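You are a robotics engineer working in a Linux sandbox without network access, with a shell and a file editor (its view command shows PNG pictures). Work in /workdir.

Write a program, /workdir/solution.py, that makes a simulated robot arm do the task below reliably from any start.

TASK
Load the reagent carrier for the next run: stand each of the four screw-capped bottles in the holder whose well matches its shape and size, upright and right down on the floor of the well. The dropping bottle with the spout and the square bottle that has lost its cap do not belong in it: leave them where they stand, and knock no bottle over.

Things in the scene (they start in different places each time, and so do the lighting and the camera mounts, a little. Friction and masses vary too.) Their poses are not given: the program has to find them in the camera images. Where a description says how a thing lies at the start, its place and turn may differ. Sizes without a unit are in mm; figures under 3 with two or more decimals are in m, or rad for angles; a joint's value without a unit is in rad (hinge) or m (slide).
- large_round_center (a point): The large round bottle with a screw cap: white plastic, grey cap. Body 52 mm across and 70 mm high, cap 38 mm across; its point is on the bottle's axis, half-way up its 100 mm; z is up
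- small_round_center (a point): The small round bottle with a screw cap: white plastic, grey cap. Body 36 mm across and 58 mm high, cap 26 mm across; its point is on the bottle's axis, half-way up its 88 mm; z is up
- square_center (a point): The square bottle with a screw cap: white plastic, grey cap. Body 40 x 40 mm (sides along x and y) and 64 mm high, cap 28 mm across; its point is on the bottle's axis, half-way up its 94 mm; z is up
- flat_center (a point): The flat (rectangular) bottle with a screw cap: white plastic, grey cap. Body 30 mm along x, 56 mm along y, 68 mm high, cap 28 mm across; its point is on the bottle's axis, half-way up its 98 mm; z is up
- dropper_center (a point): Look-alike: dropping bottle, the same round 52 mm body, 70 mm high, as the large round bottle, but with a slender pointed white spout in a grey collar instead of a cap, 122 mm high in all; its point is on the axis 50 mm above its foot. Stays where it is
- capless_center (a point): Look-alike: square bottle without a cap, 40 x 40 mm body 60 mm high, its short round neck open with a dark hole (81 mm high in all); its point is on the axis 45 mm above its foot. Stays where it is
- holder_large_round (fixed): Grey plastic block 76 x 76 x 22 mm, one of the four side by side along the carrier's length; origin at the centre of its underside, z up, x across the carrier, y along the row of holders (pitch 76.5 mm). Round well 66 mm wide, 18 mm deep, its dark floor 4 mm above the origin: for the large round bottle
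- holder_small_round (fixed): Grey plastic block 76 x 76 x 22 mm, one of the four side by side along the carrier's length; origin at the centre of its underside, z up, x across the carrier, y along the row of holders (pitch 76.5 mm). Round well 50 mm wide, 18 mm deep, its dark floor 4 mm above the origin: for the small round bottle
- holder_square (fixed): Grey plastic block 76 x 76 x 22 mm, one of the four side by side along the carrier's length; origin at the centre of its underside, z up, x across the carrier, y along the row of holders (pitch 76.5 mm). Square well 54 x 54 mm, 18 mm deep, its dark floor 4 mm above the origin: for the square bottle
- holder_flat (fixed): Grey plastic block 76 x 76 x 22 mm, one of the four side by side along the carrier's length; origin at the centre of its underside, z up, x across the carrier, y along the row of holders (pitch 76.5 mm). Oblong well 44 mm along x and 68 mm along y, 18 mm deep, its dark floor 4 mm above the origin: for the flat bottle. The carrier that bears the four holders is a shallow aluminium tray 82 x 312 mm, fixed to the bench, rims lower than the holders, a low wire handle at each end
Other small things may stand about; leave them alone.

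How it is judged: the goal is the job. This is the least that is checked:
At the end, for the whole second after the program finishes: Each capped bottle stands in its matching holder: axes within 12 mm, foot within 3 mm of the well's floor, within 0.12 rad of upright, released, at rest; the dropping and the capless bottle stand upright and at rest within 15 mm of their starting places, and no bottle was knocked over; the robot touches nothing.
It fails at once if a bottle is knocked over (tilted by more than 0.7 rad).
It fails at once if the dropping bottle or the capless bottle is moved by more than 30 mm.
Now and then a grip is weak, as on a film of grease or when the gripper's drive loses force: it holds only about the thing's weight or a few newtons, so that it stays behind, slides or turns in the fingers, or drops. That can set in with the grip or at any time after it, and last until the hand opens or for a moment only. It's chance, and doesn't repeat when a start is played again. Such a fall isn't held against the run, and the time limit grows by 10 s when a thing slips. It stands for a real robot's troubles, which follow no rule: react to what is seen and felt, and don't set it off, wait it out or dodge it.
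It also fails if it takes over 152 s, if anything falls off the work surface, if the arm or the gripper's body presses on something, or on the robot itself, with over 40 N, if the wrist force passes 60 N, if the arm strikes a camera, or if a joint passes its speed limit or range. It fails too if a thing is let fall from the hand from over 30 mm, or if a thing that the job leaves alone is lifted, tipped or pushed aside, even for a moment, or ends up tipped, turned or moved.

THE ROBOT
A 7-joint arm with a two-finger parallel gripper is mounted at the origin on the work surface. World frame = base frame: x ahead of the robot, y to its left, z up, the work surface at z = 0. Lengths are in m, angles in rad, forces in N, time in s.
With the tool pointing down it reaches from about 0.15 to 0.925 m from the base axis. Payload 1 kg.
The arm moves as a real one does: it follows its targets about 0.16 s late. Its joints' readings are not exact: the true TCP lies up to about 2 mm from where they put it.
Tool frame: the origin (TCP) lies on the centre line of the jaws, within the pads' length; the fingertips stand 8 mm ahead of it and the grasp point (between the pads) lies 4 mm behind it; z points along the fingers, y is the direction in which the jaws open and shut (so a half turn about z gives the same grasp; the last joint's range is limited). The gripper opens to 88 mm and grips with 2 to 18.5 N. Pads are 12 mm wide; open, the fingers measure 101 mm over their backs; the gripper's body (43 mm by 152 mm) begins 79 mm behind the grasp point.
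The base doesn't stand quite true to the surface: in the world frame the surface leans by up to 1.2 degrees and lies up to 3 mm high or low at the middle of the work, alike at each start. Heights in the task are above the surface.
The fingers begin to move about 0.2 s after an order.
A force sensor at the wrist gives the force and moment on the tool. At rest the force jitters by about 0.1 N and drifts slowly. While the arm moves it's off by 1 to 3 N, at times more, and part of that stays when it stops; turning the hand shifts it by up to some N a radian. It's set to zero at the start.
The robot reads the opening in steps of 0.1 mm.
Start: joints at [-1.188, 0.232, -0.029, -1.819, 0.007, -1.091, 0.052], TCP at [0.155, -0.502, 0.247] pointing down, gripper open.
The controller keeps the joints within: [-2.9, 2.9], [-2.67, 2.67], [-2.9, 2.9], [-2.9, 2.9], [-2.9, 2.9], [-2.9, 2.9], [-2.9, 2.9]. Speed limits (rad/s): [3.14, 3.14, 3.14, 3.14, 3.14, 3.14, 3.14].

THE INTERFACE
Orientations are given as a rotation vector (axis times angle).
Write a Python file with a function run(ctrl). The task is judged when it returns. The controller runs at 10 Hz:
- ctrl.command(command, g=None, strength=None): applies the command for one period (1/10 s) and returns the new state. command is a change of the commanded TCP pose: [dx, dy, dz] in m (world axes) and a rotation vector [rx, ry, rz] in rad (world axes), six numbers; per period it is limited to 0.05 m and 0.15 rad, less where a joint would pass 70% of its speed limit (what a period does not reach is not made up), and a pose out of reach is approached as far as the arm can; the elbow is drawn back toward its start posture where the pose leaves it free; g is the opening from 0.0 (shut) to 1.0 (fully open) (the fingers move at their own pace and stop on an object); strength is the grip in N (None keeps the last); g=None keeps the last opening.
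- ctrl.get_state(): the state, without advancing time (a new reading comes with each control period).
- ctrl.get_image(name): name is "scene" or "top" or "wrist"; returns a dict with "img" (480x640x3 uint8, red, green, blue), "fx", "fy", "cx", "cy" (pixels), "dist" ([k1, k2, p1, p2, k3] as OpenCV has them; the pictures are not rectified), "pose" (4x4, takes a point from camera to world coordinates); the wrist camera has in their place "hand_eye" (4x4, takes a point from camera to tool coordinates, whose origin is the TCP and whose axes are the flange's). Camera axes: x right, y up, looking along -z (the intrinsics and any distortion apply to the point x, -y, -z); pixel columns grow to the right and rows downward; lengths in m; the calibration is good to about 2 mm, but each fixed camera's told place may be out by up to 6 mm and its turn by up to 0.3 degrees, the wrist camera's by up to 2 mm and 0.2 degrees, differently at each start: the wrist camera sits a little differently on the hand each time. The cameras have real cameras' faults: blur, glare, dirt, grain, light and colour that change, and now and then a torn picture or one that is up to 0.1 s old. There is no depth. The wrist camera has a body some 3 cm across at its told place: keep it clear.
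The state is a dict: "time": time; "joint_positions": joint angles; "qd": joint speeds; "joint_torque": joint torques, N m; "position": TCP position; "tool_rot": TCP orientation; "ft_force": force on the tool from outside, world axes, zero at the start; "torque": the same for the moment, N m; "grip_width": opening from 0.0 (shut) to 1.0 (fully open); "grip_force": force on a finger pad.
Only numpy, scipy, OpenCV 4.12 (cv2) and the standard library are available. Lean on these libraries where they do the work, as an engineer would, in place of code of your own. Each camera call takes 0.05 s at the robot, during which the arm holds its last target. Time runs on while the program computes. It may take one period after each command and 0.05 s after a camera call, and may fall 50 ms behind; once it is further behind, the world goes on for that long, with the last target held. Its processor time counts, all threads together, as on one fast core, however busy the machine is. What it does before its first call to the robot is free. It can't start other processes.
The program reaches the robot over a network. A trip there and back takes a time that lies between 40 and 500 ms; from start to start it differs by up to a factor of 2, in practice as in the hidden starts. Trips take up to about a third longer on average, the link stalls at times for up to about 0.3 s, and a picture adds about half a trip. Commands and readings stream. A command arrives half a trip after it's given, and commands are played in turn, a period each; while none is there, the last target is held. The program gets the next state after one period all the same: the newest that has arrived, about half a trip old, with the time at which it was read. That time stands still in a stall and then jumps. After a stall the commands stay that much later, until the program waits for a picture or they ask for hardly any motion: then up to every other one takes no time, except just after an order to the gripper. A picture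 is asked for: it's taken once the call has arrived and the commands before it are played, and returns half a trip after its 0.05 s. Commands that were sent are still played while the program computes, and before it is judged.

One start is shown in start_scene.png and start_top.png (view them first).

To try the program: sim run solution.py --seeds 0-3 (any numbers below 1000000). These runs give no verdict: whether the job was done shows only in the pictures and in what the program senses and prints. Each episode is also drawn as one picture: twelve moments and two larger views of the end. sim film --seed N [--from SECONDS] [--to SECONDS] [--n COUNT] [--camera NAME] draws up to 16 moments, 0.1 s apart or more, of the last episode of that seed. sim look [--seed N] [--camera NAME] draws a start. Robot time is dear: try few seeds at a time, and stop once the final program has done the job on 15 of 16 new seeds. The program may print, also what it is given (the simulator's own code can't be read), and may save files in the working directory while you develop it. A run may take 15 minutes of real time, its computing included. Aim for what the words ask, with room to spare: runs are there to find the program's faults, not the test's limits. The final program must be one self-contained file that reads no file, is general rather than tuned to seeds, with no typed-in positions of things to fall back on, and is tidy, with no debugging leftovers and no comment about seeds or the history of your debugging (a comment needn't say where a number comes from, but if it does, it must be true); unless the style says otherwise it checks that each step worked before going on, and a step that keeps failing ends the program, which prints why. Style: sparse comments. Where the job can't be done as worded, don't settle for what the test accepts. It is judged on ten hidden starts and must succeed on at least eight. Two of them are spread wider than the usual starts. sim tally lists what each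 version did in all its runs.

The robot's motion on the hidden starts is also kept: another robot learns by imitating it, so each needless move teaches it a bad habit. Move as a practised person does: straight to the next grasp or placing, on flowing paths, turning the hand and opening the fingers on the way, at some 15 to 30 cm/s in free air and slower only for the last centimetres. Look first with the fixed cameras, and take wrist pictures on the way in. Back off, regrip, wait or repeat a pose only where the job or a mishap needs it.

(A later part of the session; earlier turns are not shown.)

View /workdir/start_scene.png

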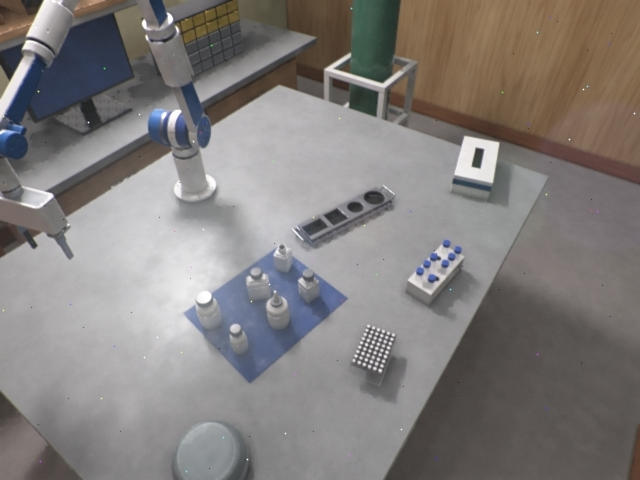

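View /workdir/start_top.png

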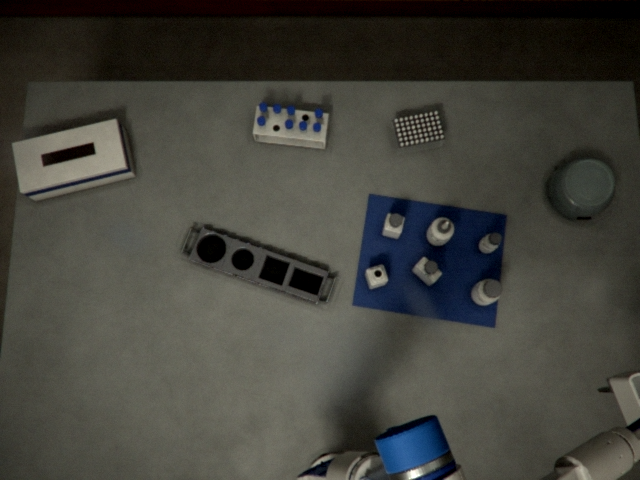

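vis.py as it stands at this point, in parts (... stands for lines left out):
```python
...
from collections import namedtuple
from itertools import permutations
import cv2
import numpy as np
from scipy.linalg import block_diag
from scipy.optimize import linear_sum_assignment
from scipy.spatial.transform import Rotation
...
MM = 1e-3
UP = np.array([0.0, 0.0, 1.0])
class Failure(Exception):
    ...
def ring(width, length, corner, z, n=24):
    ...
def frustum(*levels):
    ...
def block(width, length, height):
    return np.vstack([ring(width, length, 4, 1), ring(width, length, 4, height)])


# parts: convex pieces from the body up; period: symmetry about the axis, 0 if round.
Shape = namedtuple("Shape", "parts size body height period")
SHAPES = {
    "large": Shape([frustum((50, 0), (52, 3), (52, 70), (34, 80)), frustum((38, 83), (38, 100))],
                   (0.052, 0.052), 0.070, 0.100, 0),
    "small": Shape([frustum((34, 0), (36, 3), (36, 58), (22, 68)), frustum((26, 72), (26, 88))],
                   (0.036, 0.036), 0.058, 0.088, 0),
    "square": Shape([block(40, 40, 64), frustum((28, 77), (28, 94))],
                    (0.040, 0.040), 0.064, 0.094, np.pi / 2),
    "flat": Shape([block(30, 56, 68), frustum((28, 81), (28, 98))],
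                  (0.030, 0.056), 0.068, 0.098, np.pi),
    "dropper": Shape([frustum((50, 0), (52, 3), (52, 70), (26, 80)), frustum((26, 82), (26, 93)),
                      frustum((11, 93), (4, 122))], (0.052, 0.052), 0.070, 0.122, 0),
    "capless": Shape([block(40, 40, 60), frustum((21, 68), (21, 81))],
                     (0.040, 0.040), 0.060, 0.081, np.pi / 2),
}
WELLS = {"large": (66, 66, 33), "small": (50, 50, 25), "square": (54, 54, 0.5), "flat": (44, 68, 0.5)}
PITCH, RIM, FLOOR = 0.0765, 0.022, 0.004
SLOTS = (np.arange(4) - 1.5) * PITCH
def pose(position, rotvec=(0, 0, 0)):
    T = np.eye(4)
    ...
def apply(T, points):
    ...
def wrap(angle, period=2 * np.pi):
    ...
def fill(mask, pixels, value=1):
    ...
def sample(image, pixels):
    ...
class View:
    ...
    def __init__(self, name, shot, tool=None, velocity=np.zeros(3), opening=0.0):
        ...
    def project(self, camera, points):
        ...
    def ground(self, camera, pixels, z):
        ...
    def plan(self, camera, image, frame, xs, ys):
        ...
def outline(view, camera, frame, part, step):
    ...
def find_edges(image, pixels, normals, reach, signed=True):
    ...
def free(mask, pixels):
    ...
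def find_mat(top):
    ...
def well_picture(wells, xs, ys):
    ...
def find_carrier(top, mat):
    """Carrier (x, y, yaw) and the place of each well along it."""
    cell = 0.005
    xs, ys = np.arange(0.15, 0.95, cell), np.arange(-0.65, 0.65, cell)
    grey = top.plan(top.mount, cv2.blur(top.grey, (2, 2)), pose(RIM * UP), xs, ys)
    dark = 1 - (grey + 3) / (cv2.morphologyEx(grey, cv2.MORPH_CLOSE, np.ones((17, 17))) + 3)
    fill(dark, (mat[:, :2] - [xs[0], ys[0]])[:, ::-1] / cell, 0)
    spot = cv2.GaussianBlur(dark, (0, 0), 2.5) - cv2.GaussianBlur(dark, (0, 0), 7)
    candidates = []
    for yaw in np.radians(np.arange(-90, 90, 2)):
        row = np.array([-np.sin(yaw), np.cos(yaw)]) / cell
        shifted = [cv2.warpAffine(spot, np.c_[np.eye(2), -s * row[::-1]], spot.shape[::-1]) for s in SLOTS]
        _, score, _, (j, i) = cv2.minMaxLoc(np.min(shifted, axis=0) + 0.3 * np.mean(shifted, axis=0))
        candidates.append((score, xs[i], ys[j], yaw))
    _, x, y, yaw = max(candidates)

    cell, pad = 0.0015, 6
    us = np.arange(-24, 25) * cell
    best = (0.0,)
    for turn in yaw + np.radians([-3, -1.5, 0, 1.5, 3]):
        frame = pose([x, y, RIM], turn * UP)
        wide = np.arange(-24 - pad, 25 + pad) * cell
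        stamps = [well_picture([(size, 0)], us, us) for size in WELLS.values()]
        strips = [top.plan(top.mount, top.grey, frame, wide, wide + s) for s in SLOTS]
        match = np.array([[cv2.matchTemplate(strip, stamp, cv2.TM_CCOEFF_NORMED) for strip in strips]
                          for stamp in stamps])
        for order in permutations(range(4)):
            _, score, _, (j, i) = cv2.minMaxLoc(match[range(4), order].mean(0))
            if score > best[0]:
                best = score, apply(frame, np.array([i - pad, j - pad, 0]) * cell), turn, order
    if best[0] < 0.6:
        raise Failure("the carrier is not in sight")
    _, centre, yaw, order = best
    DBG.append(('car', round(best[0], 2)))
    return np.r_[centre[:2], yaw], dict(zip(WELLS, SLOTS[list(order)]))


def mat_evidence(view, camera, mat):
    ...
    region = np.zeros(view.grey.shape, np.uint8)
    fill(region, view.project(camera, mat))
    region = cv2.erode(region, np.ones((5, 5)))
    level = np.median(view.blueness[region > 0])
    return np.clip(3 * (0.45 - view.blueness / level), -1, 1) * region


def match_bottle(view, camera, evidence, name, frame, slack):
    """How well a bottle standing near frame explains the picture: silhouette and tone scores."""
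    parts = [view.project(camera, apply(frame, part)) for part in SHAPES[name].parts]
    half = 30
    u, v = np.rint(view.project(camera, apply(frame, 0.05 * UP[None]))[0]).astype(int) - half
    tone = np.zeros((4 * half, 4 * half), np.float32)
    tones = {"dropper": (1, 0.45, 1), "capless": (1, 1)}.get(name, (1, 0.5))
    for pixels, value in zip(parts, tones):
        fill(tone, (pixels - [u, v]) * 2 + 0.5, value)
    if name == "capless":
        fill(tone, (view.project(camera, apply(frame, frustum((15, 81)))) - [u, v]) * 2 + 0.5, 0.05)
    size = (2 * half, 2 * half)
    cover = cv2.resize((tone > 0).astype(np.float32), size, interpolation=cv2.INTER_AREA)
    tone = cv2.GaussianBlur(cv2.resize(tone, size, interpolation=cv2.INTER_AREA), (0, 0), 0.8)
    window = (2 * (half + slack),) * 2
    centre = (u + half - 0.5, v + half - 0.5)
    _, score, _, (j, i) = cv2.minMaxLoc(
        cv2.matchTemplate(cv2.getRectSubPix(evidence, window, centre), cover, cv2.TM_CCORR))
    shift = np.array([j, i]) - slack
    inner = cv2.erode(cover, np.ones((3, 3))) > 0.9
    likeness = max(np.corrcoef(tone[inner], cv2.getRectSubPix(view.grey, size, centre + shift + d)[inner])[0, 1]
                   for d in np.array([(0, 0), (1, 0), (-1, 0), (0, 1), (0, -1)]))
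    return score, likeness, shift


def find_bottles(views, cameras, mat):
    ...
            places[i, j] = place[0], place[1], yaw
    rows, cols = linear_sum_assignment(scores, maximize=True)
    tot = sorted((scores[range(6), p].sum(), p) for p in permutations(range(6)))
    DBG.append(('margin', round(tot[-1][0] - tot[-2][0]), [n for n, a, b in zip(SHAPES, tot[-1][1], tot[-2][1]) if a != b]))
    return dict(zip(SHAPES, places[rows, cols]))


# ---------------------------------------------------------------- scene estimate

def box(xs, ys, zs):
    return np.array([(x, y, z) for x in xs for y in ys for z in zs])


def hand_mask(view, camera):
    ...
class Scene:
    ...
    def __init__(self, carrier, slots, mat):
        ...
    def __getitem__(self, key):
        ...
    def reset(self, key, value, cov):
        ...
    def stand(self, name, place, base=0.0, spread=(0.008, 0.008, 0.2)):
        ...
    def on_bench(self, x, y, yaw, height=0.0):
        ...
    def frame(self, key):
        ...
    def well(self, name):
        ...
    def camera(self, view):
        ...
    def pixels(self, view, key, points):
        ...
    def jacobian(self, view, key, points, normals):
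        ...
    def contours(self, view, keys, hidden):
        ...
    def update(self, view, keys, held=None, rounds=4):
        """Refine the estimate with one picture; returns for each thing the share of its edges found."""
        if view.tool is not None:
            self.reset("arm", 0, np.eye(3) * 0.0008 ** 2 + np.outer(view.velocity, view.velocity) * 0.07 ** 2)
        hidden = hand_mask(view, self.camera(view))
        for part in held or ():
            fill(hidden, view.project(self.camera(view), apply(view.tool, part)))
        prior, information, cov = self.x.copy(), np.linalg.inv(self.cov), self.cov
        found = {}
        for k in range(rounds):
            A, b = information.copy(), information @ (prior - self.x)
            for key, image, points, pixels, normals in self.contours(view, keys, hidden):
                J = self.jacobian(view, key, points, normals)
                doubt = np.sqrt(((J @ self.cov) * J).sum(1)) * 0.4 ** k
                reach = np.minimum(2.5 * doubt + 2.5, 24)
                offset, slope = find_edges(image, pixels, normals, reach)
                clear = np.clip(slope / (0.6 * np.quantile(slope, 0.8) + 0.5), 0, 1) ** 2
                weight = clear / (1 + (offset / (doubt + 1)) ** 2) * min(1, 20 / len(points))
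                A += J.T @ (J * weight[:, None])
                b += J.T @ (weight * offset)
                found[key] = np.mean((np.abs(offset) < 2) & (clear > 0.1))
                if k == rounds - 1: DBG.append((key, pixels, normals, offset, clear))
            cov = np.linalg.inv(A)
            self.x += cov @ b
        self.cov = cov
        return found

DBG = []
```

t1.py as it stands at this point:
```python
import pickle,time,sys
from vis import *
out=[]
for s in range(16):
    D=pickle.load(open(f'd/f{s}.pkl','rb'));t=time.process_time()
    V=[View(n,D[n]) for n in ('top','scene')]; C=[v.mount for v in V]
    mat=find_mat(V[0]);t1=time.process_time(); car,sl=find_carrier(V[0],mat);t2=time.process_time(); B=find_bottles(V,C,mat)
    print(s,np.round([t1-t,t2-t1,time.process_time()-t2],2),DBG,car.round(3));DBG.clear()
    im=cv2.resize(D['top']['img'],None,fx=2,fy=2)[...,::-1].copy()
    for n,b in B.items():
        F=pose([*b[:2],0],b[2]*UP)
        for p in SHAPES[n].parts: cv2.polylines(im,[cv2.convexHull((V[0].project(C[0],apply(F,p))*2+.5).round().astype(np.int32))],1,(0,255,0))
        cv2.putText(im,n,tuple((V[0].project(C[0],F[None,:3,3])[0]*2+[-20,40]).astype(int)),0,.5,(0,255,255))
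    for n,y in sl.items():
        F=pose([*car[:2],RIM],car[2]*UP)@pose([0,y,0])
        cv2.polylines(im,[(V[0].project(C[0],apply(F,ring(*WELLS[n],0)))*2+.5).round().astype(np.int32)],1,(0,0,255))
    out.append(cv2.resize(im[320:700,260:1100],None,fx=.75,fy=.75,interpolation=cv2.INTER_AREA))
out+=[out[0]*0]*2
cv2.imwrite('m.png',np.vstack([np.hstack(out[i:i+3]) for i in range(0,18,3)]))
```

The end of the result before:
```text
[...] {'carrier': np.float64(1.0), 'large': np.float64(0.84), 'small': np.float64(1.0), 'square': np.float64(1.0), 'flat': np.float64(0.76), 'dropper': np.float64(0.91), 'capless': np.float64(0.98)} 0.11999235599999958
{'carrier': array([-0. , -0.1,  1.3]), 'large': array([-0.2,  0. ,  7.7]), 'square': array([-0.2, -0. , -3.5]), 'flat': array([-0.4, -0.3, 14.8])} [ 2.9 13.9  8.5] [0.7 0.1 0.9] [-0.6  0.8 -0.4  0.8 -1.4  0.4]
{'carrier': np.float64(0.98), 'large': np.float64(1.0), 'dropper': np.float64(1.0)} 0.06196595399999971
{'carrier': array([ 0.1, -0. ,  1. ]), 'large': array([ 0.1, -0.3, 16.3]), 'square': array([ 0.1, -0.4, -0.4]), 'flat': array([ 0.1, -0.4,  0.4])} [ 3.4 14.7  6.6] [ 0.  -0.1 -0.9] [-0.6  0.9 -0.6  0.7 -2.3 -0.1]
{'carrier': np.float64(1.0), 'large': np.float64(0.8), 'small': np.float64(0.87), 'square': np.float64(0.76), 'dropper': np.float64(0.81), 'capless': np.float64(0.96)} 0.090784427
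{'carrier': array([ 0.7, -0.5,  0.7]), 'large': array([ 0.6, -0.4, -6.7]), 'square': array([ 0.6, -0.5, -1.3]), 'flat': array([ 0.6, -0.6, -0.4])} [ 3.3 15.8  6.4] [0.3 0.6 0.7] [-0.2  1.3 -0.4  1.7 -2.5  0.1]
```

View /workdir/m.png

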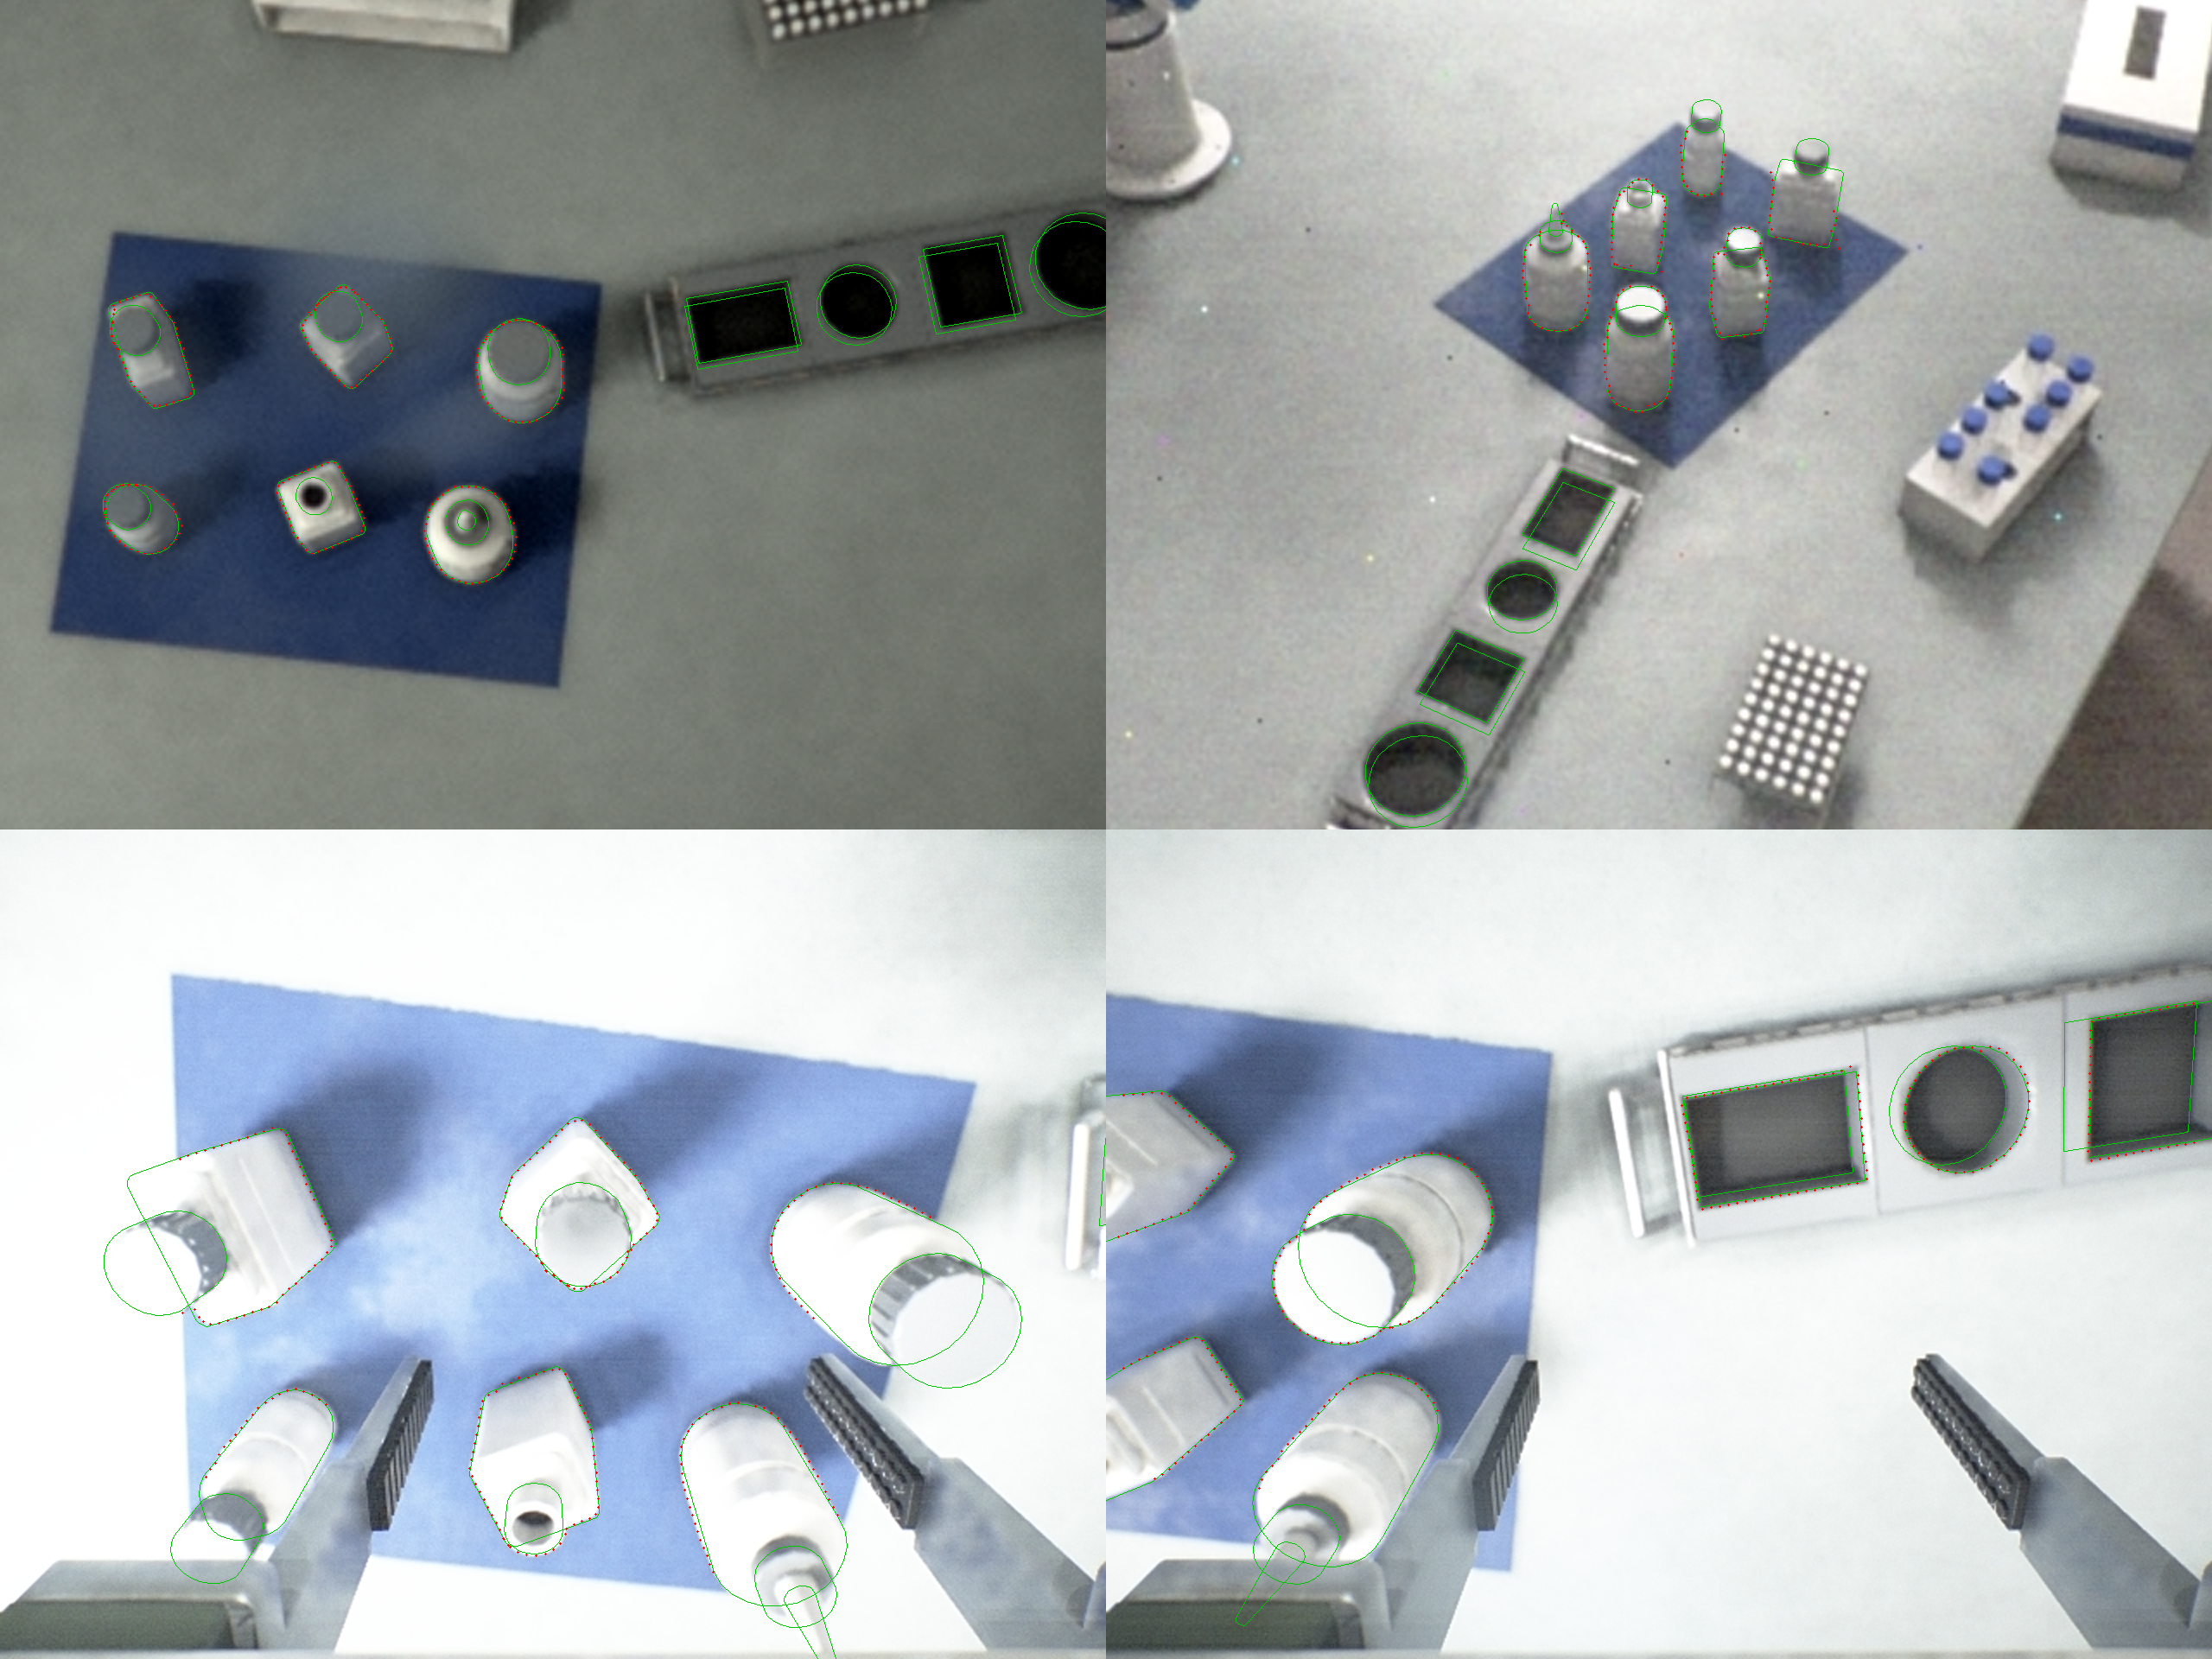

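```bash
cd /workdir; python3 - <<'E'
s=open('vis.py').read()
s=s.replace("frustum((50, 0), (52, 3), (52, 70), (34, 80))","frustum((50, 0), (53, 8), (52, 70), (34, 80))")
s=s.replace("frustum((34, 0), (36, 3), (36, 58), (22, 68))","frustum((34, 0), (37, 8), (36, 58), (22, 68))")
s=s.replace("frustum((50, 0), (52, 3), (52, 70), (26, 80)), frustum((26, 82), (26, 93))","frustum((50, 0), (53, 8), (52, 70), (26, 78)), frustum((26, 78), (26, 90))").replace("(11, 93)","(11, 90)").replace("frustum((21, 68), (21, 81))","frustum((22, 68), (22, 81))")
a=s.index("def match_bottle");b=s.index("# ---------------------------------------------------------------- scene estimate")
s=s[:a]+'''def match_silhouette(view, camera, evidence, name, frame, slack):
    """Evidence covered by a bottle standing near frame, and the best shift in pixels."""
    half = 26
    centre = np.rint(view.project(camera, apply(frame, 0.055 * UP[None]))[0])
    cover = np.zeros((4 * half, 4 * half), np.uint8)
    for part in SHAPES[name].parts:
        fill(cover, (view.project(camera, apply(frame, part)) - centre + half) * 2 + 0.5)
    cover = cv2.resize(cover.astype(np.float32), (2 * half,) * 2, interpolation=cv2.INTER_AREA)
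    window = cv2.getRectSubPix(evidence, (2 * (half + slack),) * 2, centre - 0.5)
    _, score, _, best = cv2.minMaxLoc(cv2.matchTemplate(window, cover, cv2.TM_CCORR))
    return score, np.array(best) - slack


def top_contrast(view, camera, name, frame):
    """How clearly the dark cap, collar or hole of the named bottle shows against its white body."""
    body, cap = SHAPES[name].parts[:2]
    _, pixels, normals = outline(view, camera, frame, frustum((15, 81)) if name == "capless" else cap, 1)
    behind = hand_mask(view, camera) ^ 1
    white = np.zeros_like(behind)
    for part in (body, cap) if name == "capless" else (body,):
        fill(white, view.project(camera, apply(frame, part)))
    gap = 3.0 if view.name == "wrist" else 1.3
    keep = free(1 - (white & behind), pixels + 1.5 * gap * normals)
    if keep.sum() < 5:
        return 0.0
    inside, outside = sample(view.grey, pixels[keep] + np.array([-gap, gap])[:, None, None] * normals[keep])
    return np.mean((outside - inside) / (outside + inside + 10))


def find_bottles(views, cameras, mat):
    """(x, y, yaw) of every bottle on the mat, told apart by silhouette."""
    evidence = [mat_evidence(view, camera, mat) for view, camera in zip(views, cameras)]
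    top, camera = views[0], cameras[0]
    density = cv2.GaussianBlur(np.maximum(evidence[0], 0), (0, 0), 4)
    spots = []
    for _ in SHAPES:
        _, strength, _, pixel = cv2.minMaxLoc(density)
        if strength < 0.35:
            raise Failure("not all six bottles are in sight")
        spots.append(top.ground(camera, pixel, 0.045)[0] * [1, 1, 0])
        cv2.circle(density, pixel, 25, 0, -1)
    scores, places = np.zeros((6, 6)), np.zeros((6, 6, 3))
    for i, (name, shape) in enumerate(SHAPES.items()):
        for j, spot in enumerate(spots):
            yaws = np.arange(0, shape.period - 1e-6, np.pi / 10) if shape.period else [0.0]
            fits = [(*match_silhouette(top, camera, evidence[0], name, pose(spot, yaw * UP), 6), yaw)
                    for yaw in yaws]
            score, shift, yaw = max(fits, key=lambda fit: fit[0])
            place = top.ground(camera, top.project(camera, spot[None] + 0.045 * UP) + shift, 0.045)[0] * [1, 1, 0]
            side, _ = match_silhouette(views[1], cameras[1], evidence[1], name, pose(place, yaw * UP), 4)
            scores[i, j] = score + 0.3 * side
            places[i, j] = place[0], place[1], yaw
    rows, cols = linear_sum_assignment(scores, maximize=True)
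    tw = lambda p: (frozenset((p[0], p[4])), p[1], frozenset((p[2], p[5])), p[3]) #D
    DBG.append(('margin', round(scores[rows, cols].sum() - max(scores[range(6), p].sum() for p in permutations(range(6)) if tw(p) != tw(cols))))) #D
    return dict(zip(SHAPES, places[rows, cols]))


'''+s[b:]
s=s.replace('''        self.cov = cov
        return found
''','''        self.cov = cov
        return found

    def compare_twins(self, view, pair):
        """Evidence that a bottle and its look-alike are named the right way round."""
        camera = self.camera(view)
        return sum((1 if name == at else -1) * top_contrast(view, camera, name, self.frame(at))
                   for name in pair for at in pair)

    def swap(self, pair):
        a, b = (self.at[name] for name in pair)
        order = np.arange(len(self.x))
        order[a], order[b] = b, a
        self.x, self.cov = self.x[order], self.cov[np.ix_(order, order)]
''')
s=s.replace('WELLS = {','TWINS = {"large": "dropper", "square": "capless"}\nWELLS = {')
s=s.replace("    DBG.append(('car', round(best[0], 2)))\n","    DBG.append(('car', round(best[0], 2))) #D\n").replace("offset, clear))\n","offset, clear)) #D\n")
s=s.replace("np.arange(-90, 90, 2)","np.arange(-90, 90, 3)")
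open('vis.py','w').write(s)
E
cat > t3.py <<'E'
import pickle,time,sys
from vis import *
np.set_printoptions(precision=2,suppress=True,linewidth=150)
for s in list(range(1,16))+[0]:
    D=pickle.load(open(f'd/f{s}.pkl','rb'));t=time.process_time()
    V=[View(n,D[n]) for n in ('top','scene')]
    mat=find_mat(V[0]); car,sl=find_carrier(V[0],mat); S=Scene(car,sl,mat)
    f=[S.update(v,['carrier'])['carrier'] for v in V]
    B=find_bottles(V,[S.camera(v) for v in V],mat)
    for n,b in B.items(): S.stand(n,b)
    f+=[min(S.update(v,list(B)).values()) for v in V]
    print(s,round(time.process_time()-t,2),np.array(f),[d for d in DBG if len(d)==2],np.array([[S.compare_twins(v,p) for v in V] for p in TWINS.items()]).ravel(),S['bench']*1e3);DBG.clear()
L,W=pickle.load(open('d/w0.pkl','rb'))
for i in (3,1,2,0,4):
    w=W[i];v=View('wrist',w,pose(w['s']['position'],w['s']['tool_rot']),opening=.088)
    S.update(v,['carrier',*B]);print([S.compare_twins(v,p) for p in TWINS.items()])
E
OMP_NUM_THREADS=1 python3 t3.py
```

```text
1 1.05 [1.   1.   0.97 1.  ] [('car', 0.96), ('margin', 164)] [0.16 0.2  0.63 0.56] [-0.37  8.94  8.57]
2 1.01 [1.   1.   0.77 0.93] [('car', 0.97), ('margin', 145)] [0.34 0.06 0.75 0.34] [ 0.97 12.24 -0.24]
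3 1.01 [1.   0.99 1.   0.87] [('car', 0.98), ('margin', 146)] [-0.23 -0.17  0.73  0.48] [ 0.81 12.25 -3.15]
4 1.03 [1.   1.   0.97 0.94] [('car', 0.97), ('margin', 71)] [0.21 0.07 0.59 0.35] [1.18 6.34 9.75]
5 1.02 [1.   1.   0.98 0.96] [('car', 0.97), ('margin', 193)] [0.19 0.19 0.56 0.62] [ 0.3  14.23  1.85]
6 1.02 [1.   1.   0.98 0.95] [('car', 0.97), ('margin', 175)] [0.2  0.07 0.68 0.36] [1.15 3.61 3.67]
7 1.03 [1.   0.99 0.9  0.98] [('car', 0.96), ('margin', 179)] [0.32 0.15 0.86 0.47] [1.25 9.4  1.83]
8 1.05 [1.   0.99 0.98 1.  ] [('car', 0.97), ('margin', 179)] [0.18 0.02 0.73 0.36] [ 0.5   9.28 -2.13]
9 1.05 [1.   1.   0.96 0.94] [('car', 0.97), ('margin', 164)] [0.11 0.18 0.53 0.48] [1.71 5.52 3.39]
10 1.04 [1.   1.   1.   0.97] [('car', 0.97), ('margin', 152)] [0.26 0.1  0.57 0.38] [ 0.51 11.3   5.96]
11 1.03 [1.   1.   1.   0.85] [('car', 0.93), ('margin', 160)] [ 0.2   0.1  -0.39 -0.38] [ 0.52 11.61  2.82]
12 1.03 [1.   0.97 0.93 0.97] [('car', 0.97), ('margin', 151)] [0.24 0.13 0.85 0.34] [0.25 6.82 1.46]
13 1.02 [1.   1.   0.98 0.98] [('car', 0.97), ('margin', 143)] [0.3  0.15 0.63 0.53] [ 0.79 11.8  -1.49]
14 1.04 [1.   0.98 0.9  0.92] [('car', 0.97), ('margin', 141)] [0.22 0.18 0.79 0.43] [1.35 6.45 0.46]
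15 1.09 [1.   1.   0.95 0.94] [('car', 0.97), ('margin', 151)] [0.22 0.04 0.73 0.3 ] [1.05 5.35 1.75]
0 1.04 [1.   1.   0.97 0.96] [('car', 0.96), ('margin', 59)] [0.29 0.12 0.66 0.38] [1.11 7.38 4.67]
[np.float32(0.20420471), np.float32(0.35030726)]
[np.float32(0.36036286), 0.0]
[np.float32(0.20571159), np.float32(0.4222018)]
[0.0, 0.0]
[np.float32(0.17474073), np.float32(0.55107343)]
```

```bash
cd /workdir; cat > mot.py <<'E'


def survey(arm):
    """Build the scene estimate from the fixed cameras."""
    views = [arm.look("top"), arm.look("scene")]
    mat = find_mat(views[0])
    scene = Scene(*find_carrier(views[0], mat), mat)
    fits = [scene.update(view, ["carrier"]).get("carrier", 0) for view in views]
    for name, place in find_bottles(views, [scene.camera(view) for view in views], mat).items():
        scene.stand(name, place)
    fits += [np.mean(list(scene.update(view, SHAPES).values())) for view in views]
    if not min(fits) > 0.75:
        raise Failure("the fixed cameras disagree")
    for pair in TWINS.items():
        if sum(scene.compare_twins(view, pair) for view in views) < 0:
            scene.swap(pair)
    return scene


# ---------------------------------------------------------------- arm

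TICK = 0.1
STROKE = 0.088
TIP = 0.008
GRIP = 18.0
SPEED, ACCEL = 0.28, 0.9
TURN_SPEED, TURN_ACCEL = 1.2, 3.5


def ramp(distance, speed, accel):
    """Duration of a smooth move, and its progress from 0 to 1 as a function of time."""
    rise = max(min(speed / accel, np.sqrt(abs(distance) / accel)) * 1.25, 1e-3)
    cruise = max(abs(distance) / speed, rise)

    def covered(t):
        u = np.clip(t / rise, 0, 1)
        return rise * (u / 2 - np.sin(np.pi * u) / (2 * np.pi)) + np.maximum(t - rise, 0)

    return rise + cruise, lambda t: (covered(t) - covered(t - cruise)) / cruise


def hand_down(yaw):
    return Rotation.from_euler("xz", [np.pi, yaw])


class Arm:
    """Streams poses to the controller and keeps track of the commanded one."""

    def __init__(self, ctrl):
        self.ctrl = ctrl
        self.state = ctrl.get_state()
        self.position = np.array(self.state["position"], float)
        self.rotation = Rotation.from_rotvec(self.state["tool_rot"])
        self.velocity = np.zeros(3)

    @property
    def yaw(self):
        x = self.rotation.apply([1, 0, 0])
        return np.arctan2(x[1], x[0])

    @property
    def width(self):
        return self.state["grip_width"] * STROKE

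    @property
    def tool(self):
        return pose(self.state["position"], self.state["tool_rot"])

    def read(self, state):
        dt = state["time"] - self.state["time"]
        if dt > 0.01:
            self.velocity = (np.array(state["position"]) - self.state["position"]) / dt
        self.state = state
        LOG.append(dict(state, cmd=self.position.copy(), tag=TAG[0])) #D

    def step(self, position=None, rotation=None, opening=None):
        position = self.position if position is None else position
        rotation = self.rotation if rotation is None else rotation
        change = np.r_[position - self.position, (rotation * self.rotation.inv()).as_rotvec()]
        self.position, self.rotation = np.array(position), rotation
        self.read(self.ctrl.command(change, g=None if opening is None else min(opening / STROKE, 1.0),
                                    strength=GRIP))

    def follow(self, positions, rotation, turned, watch=None):
        """Run through positions, turning toward rotation by the shares in turned."""
        start, turn = self.rotation, (rotation * self.rotation.inv()).as_rotvec()
        for position, share in zip(positions, turned):
            self.step(position, Rotation.from_rotvec(share * turn) * start)
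            if watch and watch():
                return False
        return True

    def line(self, goal, rotation, speed, watch=None):
        """Straight move whose sideways part is done early."""
        offset = goal - self.position
        duration, progress = ramp(np.linalg.norm(offset), speed, ACCEL)
        n = int(np.ceil(duration / TICK))
        share = progress(np.arange(1, n + 1) * duration / n)
        early = np.minimum(share * 2.5, 1)
        return self.follow(self.position + np.c_[early, early, share] * offset, rotation, early, watch)

    def look(self, name):
        shot = self.ctrl.get_image(name)
        self.read(self.ctrl.get_state())
        PICS.append((name, shot, self.state, self.velocity, TAG[0])) #D
        if name != "wrist":
            return View(name, shot)
        return View(name, shot, self.tool, self.velocity, self.width)


# ---------------------------------------------------------------- planning

CLEAR = 0.025
CRUISE = 0.105


def radius(name):
    shape = SHAPES[name]
    return np.hypot(*shape.size) / 2 - 0.0015 if shape.period else shape.size[0] / 2


def grip_height(name):
    return max(0.046, SHAPES[name].body - 0.016)


def safe_height(track, reach, obstacles):
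    """Lowest height at each point of track for a thing of that reach among (x, y, radius, top) obstacles."""
    o = np.reshape(obstacles, (-1, 4))
    near = np.linalg.norm(track[:, None] - o[:, :2], axis=2) < o[:, 2] + reach + 0.015
    return np.max(near * (o[:, 3] + CLEAR), axis=1, initial=0)


def arc(start, goal, turn, lowest, cruise):
    """Flowing path up, across and down that stays above lowest(track); positions and shares of the turn."""
    across, progress = max(ramp(np.linalg.norm((goal - start)[:2]), SPEED, ACCEL),
                           ramp(turn, TURN_SPEED, TURN_ACCEL), key=lambda r: r[0])
    t = np.linspace(0, across, 60)
    share = progress(t)
    floor = lowest(start[:2] + share[:, None] * (goal - start)[:2])
    floor = np.minimum(floor, np.where(share < 0.01, start[2], np.where(share > 0.99, goal[2], np.inf)))
    top = max(floor.max(), start[2], goal[2], cruise)

    def climb(z, floor):
        duration, rise = ramp(top - z, 0.22, ACCEL)
        if duration < across / 2 and np.all(floor <= z + 1e-6):
            return 0.0, across, progress
        lead = next(d for d in np.arange(0, duration + 0.05, 0.05)
                    if np.all(z + (top - z) * rise(t + d) >= floor - 1e-6))
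        return lead, duration, rise

    lead, _, up = climb(start[2], floor)
    trail, _, down = climb(goal[2], floor[::-1])
    total = lead + across + trail
    n = int(np.ceil(total / TICK))
    time = np.arange(1, n + 1) * total / n
    share = progress(time - lead)
    z = top - (top - start[2]) * (1 - up(time)) - (top - goal[2]) * (1 - down(total - time))
    return np.c_[start[:2] + share[:, None] * (goal - start)[:2], z], share
E
sed -n 1,3p mot.py >/dev/null
```

```bash
cd /workdir; python3 - <<'E'
s=open('mot.py').read()
s=s[:s.index("def arc(")]+'''def arc(start, goal, turn, lowest):
    """Flowing path up, across and down that stays above lowest(track); positions and shares of the turn."""
    span = (goal - start)[:2]
    across, progress = max(ramp(np.linalg.norm(span), SPEED, ACCEL), ramp(turn, TURN_SPEED, TURN_ACCEL),
                           key=lambda r: r[0])
    t = np.linspace(0, across, 60)
    share = progress(t)
    floor = lowest(start[:2] + share[:, None] * span)
    extent = np.linalg.norm(span) + 0.03 * abs(turn)
    floor[(np.minimum(share, 1 - share) * extent < 0.002)] = -np.inf
    top = max(floor.max() + 0.004, start[2], goal[2])
    (rising, up), (sinking, down) = (ramp(top - z, 0.24, ACCEL) for z in (start[2], goal[2]))

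    def height(time, total):
        return top - (top - start[2]) * (1 - up(time)) - (top - goal[2]) * (1 - down(total - time))

    delays = np.arange(0, 2.5, 0.05)
    lead = next(d for d in delays if np.all(height(t + d, 99) >= floor) and d + across >= rising)
    trail = next(d for d in delays + 0.15 if np.all(height(t + lead, lead + across + d) >= floor - 1e-6)
                 and lead + across + d >= sinking)
    total = lead + across + trail
    n = int(np.ceil(total / TICK))
    time = np.arange(1, n + 1) * total / n
    share = progress(time - lead)
    return np.c_[start[:2] + share[:, None] * span, height(time, total)], share


def finger_room(centre, yaws, opening, obstacles):
    """Least gap between the open fingers and the obstacles, for each yaw of the hand."""
    o = np.reshape(obstacles, (-1, 4))
    d = (o[:, 0] - centre[0] + 1j * (o[:, 1] - centre[1])) * np.exp(-1j * np.asarray(yaws))[:, None]
    gaps = np.hypot(np.maximum(np.abs(d.real) - 0.008, 0), np.maximum(np.abs(d.imag) - opening / 2 - 0.01, 0))
    return np.min(gaps - o[:, 2], axis=1, initial=1)


Grasp = namedtuple("Grasp", "cost quarter pick_yaw place_yaw width")


def choose_grasp(name, place, well, row_yaw, hand_yaw, obstacles):
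    """Hand yaws for taking and placing with little turning and room for the fingers."""
    shape = SHAPES[name]
    if shape.period:
        k = np.arange(4)
        picks, puts = place[2] + k * np.pi / 2, row_yaw + k * np.pi / 2
        widths = np.array(shape.size)[1 - k % 2]
    else:
        k = np.arange(24)
        picks = puts = k * np.pi / 12
        widths = np.full(24, shape.size[0])

    def awkward(centre, yaws, opening):
        bearing = np.arctan2(centre[1], centre[0])
        twist = wrap(yaws - bearing)
        room = finger_room(centre, yaws, opening, obstacles)
        return bearing + twist, 0.2 * np.abs(twist) + 20 * (np.abs(twist) > 2.2) + 150 * np.maximum(0.018 - room, 0)

    picks, pick_cost = awkward(place, picks, widths[:, None] + 0.024)
    puts, put_cost = awkward(well, puts, widths[:, None] + 0.016)
    cost = (pick_cost + 0.5 * np.abs(picks - hand_yaw))[:, None] + put_cost + 0.6 * np.abs(picks[:, None] - puts)
    cost[widths[:, None] != widths] = np.inf
    i, j = np.unravel_index(cost.argmin(), cost.shape)
    return Grasp(cost[i, j], k[i], picks[i], puts[j], widths[i])


# ---------------------------------------------------------------- the job

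class Slip(Exception):
    """The bottle is no longer firmly in the hand."""


class Job:
    def __init__(self, arm, scene):
        self.arm, self.scene = arm, scene

    def obstacles(self, places=None, without=None):
        places = places or {name: self.scene.frame(name)[:3, 3] for name in self.scene.base}
        return [(p[0], p[1], radius(name), p[2] + SHAPES[name].height)
                for name, p in places.items() if name != without]

    def order(self, names):
        """The sequence with the least travel, lifting included."""
        wells = {name: self.scene.well(name)[:3, 3] for name in names}
        standing = {name: self.scene.frame(name)[:3, 3] for name in self.scene.base}

        def travel(sequence):
            places, here, total = dict(standing), self.arm.position, 0.0
            for name in sequence:
                track = np.linspace(places[name][:2], wells[name][:2], 20)
                total += np.linalg.norm((places[name] - here)[:2]) + np.linalg.norm(track[-1] - track[0])
                total += 2 * max(CRUISE, safe_height(track, radius(name), self.obstacles(places, name)).max())
                here = places[name] = wells[name]
            return total

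        return min(permutations(names), key=travel)

    def upright_hand(self, yaw):
        return Rotation.from_matrix(self.scene.on_bench(0, 0, 0)[:3, :3]) * hand_down(yaw)

    def travel(self, goal, yaw, reach, hang, watch=None):
        """Go to goal over all that stands about; hang is how far hand or load reach below the TCP."""
        start, obstacles = self.arm.position, self.obstacles()
        bench = max(self.scene.on_bench(*p[:2], 0)[2, 3] for p in (start, goal))

        def lowest(track):
            away = np.minimum(*(np.linalg.norm(track - p[:2], axis=1) for p in (start, goal)))
            unseen = bench + np.interp(away, [0.005, 0.05], [RIM + 0.012, CRUISE])
            return hang + np.maximum(safe_height(track, reach, obstacles), unseen)

        rotation = self.upright_hand(yaw)
        positions, turned = arc(start, goal, (rotation * self.arm.rotation.inv()).magnitude(), lowest)
        return self.arm.follow(positions, rotation, turned, watch)

    def plan_grasp(self, name):
        return choose_grasp(name, self.scene[name], self.scene.well(name)[:2, 3], self.scene["carrier"][2],
                            self.arm.yaw, self.obstacles(without=name))

    def approach(self, name):
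        """Come to just above the bottle and look at it."""
        arm, scene, shape = self.arm, self.scene, SHAPES[name]
        grasp = self.plan_grasp(name)
        yaw = scene[name][2]
        hover = apply(scene.frame(name), (shape.height + TIP + CLEAR) * UP)
        z0 = arm.position[2]

        def open_on_the_way():
            if arm.position[2] > min(z0 + 0.05, hover[2] - 0.01):
                arm.opening = grasp.width + 0.024

        self.travel(hover, grasp.pick_yaw, 0.045, TIP - 0.008, open_on_the_way)
        view = arm.look("wrist")
        found = scene.update(view, ["carrier", *self.on_mat], rounds=3)
        print(name, 'hover', {k: round(v, 2) for k, v in found.items()}, arm.velocity.round(3), (scene.frame(name)[:2, 3] - hover[:2]).round(4), scene['bench'].round(4), scene['arm'].round(4), [scene.compare_twins(view, p) for p in TWINS.items() if p[0] == name]) #D
        return grasp._replace(pick_yaw=grasp.pick_yaw + (scene[name][2] - yaw) * bool(shape.period))

    def take(self, name, grasp):
        """Grip the bottle's body; returns the bottle's frame in the tool's."""
        arm, scene = self.arm, self.scene
        frame = scene.frame(name)
        arm.line(apply(frame, grip_height(name) * UP), self.upright_hand(grasp.pick_yaw), 0.14)
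        arm.opening = 0.0
        for _ in range(20):
            before = arm.width
            arm.step()
            if arm.width < grasp.width + 0.004 and abs(arm.width - before) < 0.0005:
                break
        print(' grip', round(arm.width, 4), grasp.width, arm.state['grip_force'], (arm.state['position'] - arm.position).round(4)) #D
        held = np.linalg.inv(arm.tool) @ frame
        held[1, 3] = 0
        del scene.base[name]
        self.on_mat.discard(name)
        return held

    def place(self, name, grasp, held):
        arm, scene = self.arm, self.scene
        rotation = self.upright_hand(grasp.place_yaw)

        def tcp(height):
            return apply(scene.well(name), height * UP) - rotation.apply(held[:3, 3])

        TAG[0] = name + ' carry' #D
        self.travel(tcp(RIM - FLOOR + CLEAR), grasp.place_yaw, radius(name) + 0.006, held[2, 3])
        before = tcp(0)
        view = arm.look("wrist")
        found = scene.update(view, ["carrier"], [apply(held, p * [1.25, 1.25, 1]) for p in SHAPES[name].parts], rounds=3)
        print(' well', found, (tcp(0) - before).round(4), scene['arm'].round(4), arm.velocity.round(3), round(arm.width, 4)) #D
        TAG[0] = name + ' lower' #D
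        arm.line(tcp(0.003), rotation, 0.08)
        TAG[0] = name + ' creep' #D
        rest = arm.state["ft_force"][2]
        while arm.position[2] > tcp(-0.006)[2] and arm.state["ft_force"][2] < rest + 3:
            arm.step(arm.position - 0.0015 * UP)
        print(' contact', (arm.state['position'] - tcp(0)).round(4), (arm.position - tcp(0)).round(4), arm.state['ft_force'].round(1), round(rest, 1)) #D
        TAG[0] = name + ' open' #D
        arm.opening = grasp.width + 0.016
        for _ in range(15):
            arm.step()
            if arm.width > grasp.width + 0.004:
                break
        scene.stand(name, (*scene.well(name)[:2, 3], scene["carrier"][2]), FLOOR, (0.002, 0.002, 0.05))

    def run(self):
        self.on_mat = set(SHAPES)
        for name in self.order(list(WELLS)):
            TAG[0] = name + ' go' #D
            grasp = self.approach(name)
            TAG[0] = name + ' take' #D
            self.place(name, grasp, self.take(name, grasp))
        self.arm.line(self.arm.position + 0.09 * UP, self.arm.rotation, 0.2)
        self.arm.look("wrist")


def run(ctrl):
    arm = Arm(ctrl)
    try:
        Job(arm, survey(arm)).run()
    except Failure as failure:
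        print("Stopped:", failure)
    finally: #D
        import pickle #D
        tag = int(PICS[0][1]['pose'][0, 3] * 1e6); print('log', tag) #D
        pickle.dump((LOG, PICS), open(f'd/r_{tag}.pkl', 'wb')) #D
LOG, PICS, TAG = [], [], [''] #D
'''
s=s.replace("def step(self, position=None, rotation=None, opening=None):","def step(self, position=None, rotation=None):")
s=s.replace("""g=None if opening is None else min(opening / STROKE, 1.0),
                                    strength=GRIP))""","g=min(self.opening / STROKE, 1.0), strength=GRIP))")
s=s.replace("        self.velocity = np.zeros(3)\n","        self.velocity = np.zeros(3)\n        self.opening = STROKE\n")
open('mot.py','w').write(s)
E
cat vis.py mot.py > dev.py; sim run dev.py --seeds 0,3
```

```text
seed 0: ran (35.36 s, 0.78 s of it while the program computed)
  peaks (forces smoothed over 0.04 s; joint_speed as a share of its limit): {'wrist_N': 13.33, 'joint_speed': 0.48}
  printed:
    small hover {'capless': np.float64(0.96), 'flat': np.float64(0.94), 'small': np.float64(0.98)} [ 0.006  0.007 -0.087] [-0.001  -0.0015] [0.0009 0.0176 0.0027] [ 0.     -0.0002  0.0043] []
     grip 0.0354 0.036 17.999844015575945 [-0.0002 -0.0006  0.0004]
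     well {'carrier': np.float64(0.7983870967741935)} [ 0.0001  0.     -0.0009] [0.0001 0.0004 0.0093] [-0.001 -0.004 -0.087] 0.0354
     contact [ 0.0002 -0.0007  0.0031] [-0.0001 -0.     -0.0015] [-2.3  0.7  6.6] -0.3
    square hover {'square': np.float64(0.99), 'capless': np.float64(0.84), 'flat': np.float64(0.85), 'large': np.float64(0.81), 'dropper': np.float64(0.77)} [-0.     0.009 -0.006] [0.0015 0.    ] [0.0018 0.0177 0.0047] [ 0.0003 -0.0005 -0.0003] [np.float32(0.48860228)]
     grip 0.0398 0.04 17.989567816257477 [-0.     -0.0004  0.0007]
     well {'carrier': np.float64(0.9578947368421052)} [ 0.001  -0.      0.0004] [-0.0006 -0.0006  0.0004] [ 0.     0.004 -0.086] 0.0398
     contact [ 0.0001 -0.0006  0.0025] [-0.0001 -0.     -0.0015] [-0.9  0.6  4.1] 0.0
    flat hover {'capless': np.float64(0.87), 'flat': np.float64(0.96), 'large': np.float64(1.0)} [ 0.004  0.002 -0.001] [0.0032 0.0004] [0.0029 0.0174 0.0011] [-0.      0.0002 -0.0012] []
     grip 0.0298 0.03 18.002203702926636 [-0.0004 -0.0007  0.0002]
     well {'carrier': np.float64(1.0)} [-0.0014 -0.0009  0.0002] [ 0.0007  0.0004 -0.0005] [-0.008 -0.021 -0.09 ] 0.0298
     contact [ 0.0001 -0.0005  0.0007] [-0.0001 -0.     -0.003 ] [-0.8 -2.1  2.1] -1.4
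    large hover {'carrier': np.float64(0.84), 'capless': np.float64(0.92), 'large': np.float64(0.98), 'dropper': np.float64(0.79)} [-0.007  0.027 -0.   ] [0.0022 0.0005] [0.0033 0.0169 0.0003] [-0.0007 -0.0003 -0.0001] [np.float32(0.10567269)]
     grip 0.0515 0.052 17.999642958166078 [ 0.0001 -0.0004  0.0007]
     well {'carrier': np.float64(0.640625)} [ 0.0002 -0.0001 -0.0001] [-0.0005  0.0002  0.0067] [-0.003 -0.    -0.115] 0.0515
     contact [ 0.0002 -0.0007  0.0012] [-0.0001 -0.     -0.003 ] [-2.  -1.7  3.8] -0.9
    log 220452
seed 3: ran (33.68 s, 0.65 s of it while the program computed)
  peaks (forces smoothed over 0.04 s; joint_speed as a share of its limit): {'wrist_N': 22.79, 'joint_speed': 0.35}
  printed:
    small hover {'small': np.float64(0.96), 'flat': np.float64(1.0), 'dropper': np.float64(0.9), 'capless': np.float64(1.0)} [ 0.004 -0.001 -0.088] [-0.0007  0.0014] [ 0.0006  0.0175 -0.0025] [ 0.0001 -0.0001  0.0028] []
     grip 0.0354 0.036 17.999198008328676 [-0.0004 -0.0002  0.0004]
     well {'carrier': np.float64(0.8757062146892656)} [-0.0001  0.0002 -0.    ] [ 0.0002 -0.0001  0.0008] [-0.005  0.004 -0.089] 0.0354
     contact [-0.     -0.0004  0.0026] [-0.0001  0.     -0.0015] [-1.5 -0.3  8.4] -0.8
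    flat hover {'square': np.float64(1.0), 'flat': np.float64(0.94), 'dropper': np.float64(0.96), 'capless': np.float64(1.0), 'large': np.float64(0.91)} [ 0.005 -0.007 -0.004] [ 0.002  -0.0007] [0.0031 0.0168 0.0014] [-0.0002 -0.0004 -0.0007] []
     grip 0.0298 0.03 17.99190402030945 [ 0.0002 -0.0005  0.0008]
     well {'carrier': np.float64(0.9166666666666666)} [ 0.0009 -0.0002 -0.0003] [ 0.0003 -0.0003  0.0077] [-0.006  0.005 -0.09 ] 0.0298
     contact [-0.0005 -0.0007  0.0006] [-0.0001 -0.     -0.003 ] [-3.  -1.2  8.5] -1.0
    large hover {'carrier': np.float64(1.0), 'square': np.float64(0.89), 'dropper': np.float64(1.0), 'capless': np.float64(1.0), 'large': np.float64(1.0)} [ 0.005 -0.01  -0.001] [0.0014 0.0005] [0.0031 0.017  0.0001] [ 0.0001 -0.0002 -0.0003] [np.float32(0.16156922)]
     grip 0.0514 0.052 17.99991782172583 [ 0.0002 -0.0008  0.0009]
     well {'carrier': np.float64(0.95)} [-0.     -0.0001 -0.0001] [ 0.0005 -0.0004  0.0035] [-0.009  0.013 -0.067] 0.0514
     contact [ 0.0002 -0.0003  0.0008] [-0.0001 -0.     -0.003 ] [-2.6  0.   8.9] -1.2
    square hover {'square': np.float64(1.0), 'capless': np.float64(0.93)} [ 0.008 -0.017 -0.021] [0.0024 0.0002] [ 0.0027  0.0168 -0.0001] [-0.0004  0.0003  0.0016] [np.float32(0.15566152)]
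     grip 0.0398 0.04 17.98643857240677 [ 0.0002 -0.0004  0.0008]
     well {'carrier': np.float64(0.9629629629629629)} [ 0.0001  0.     -0.0001] [-0.0003  0.0003  0.0059] [ 0.002 -0.005 -0.088] 0.0398
     contact [ 0.0001 -0.0003  0.0013] [-0.0001  0.     -0.003 ] [-2.  -0.7  6.8] -0.6
    log 226876
seed 0 drawn, picture: /workdir/pics/film_20_0.png
seed 3 drawn, picture: /workdir/pics/film_20_3.png
2 run
```

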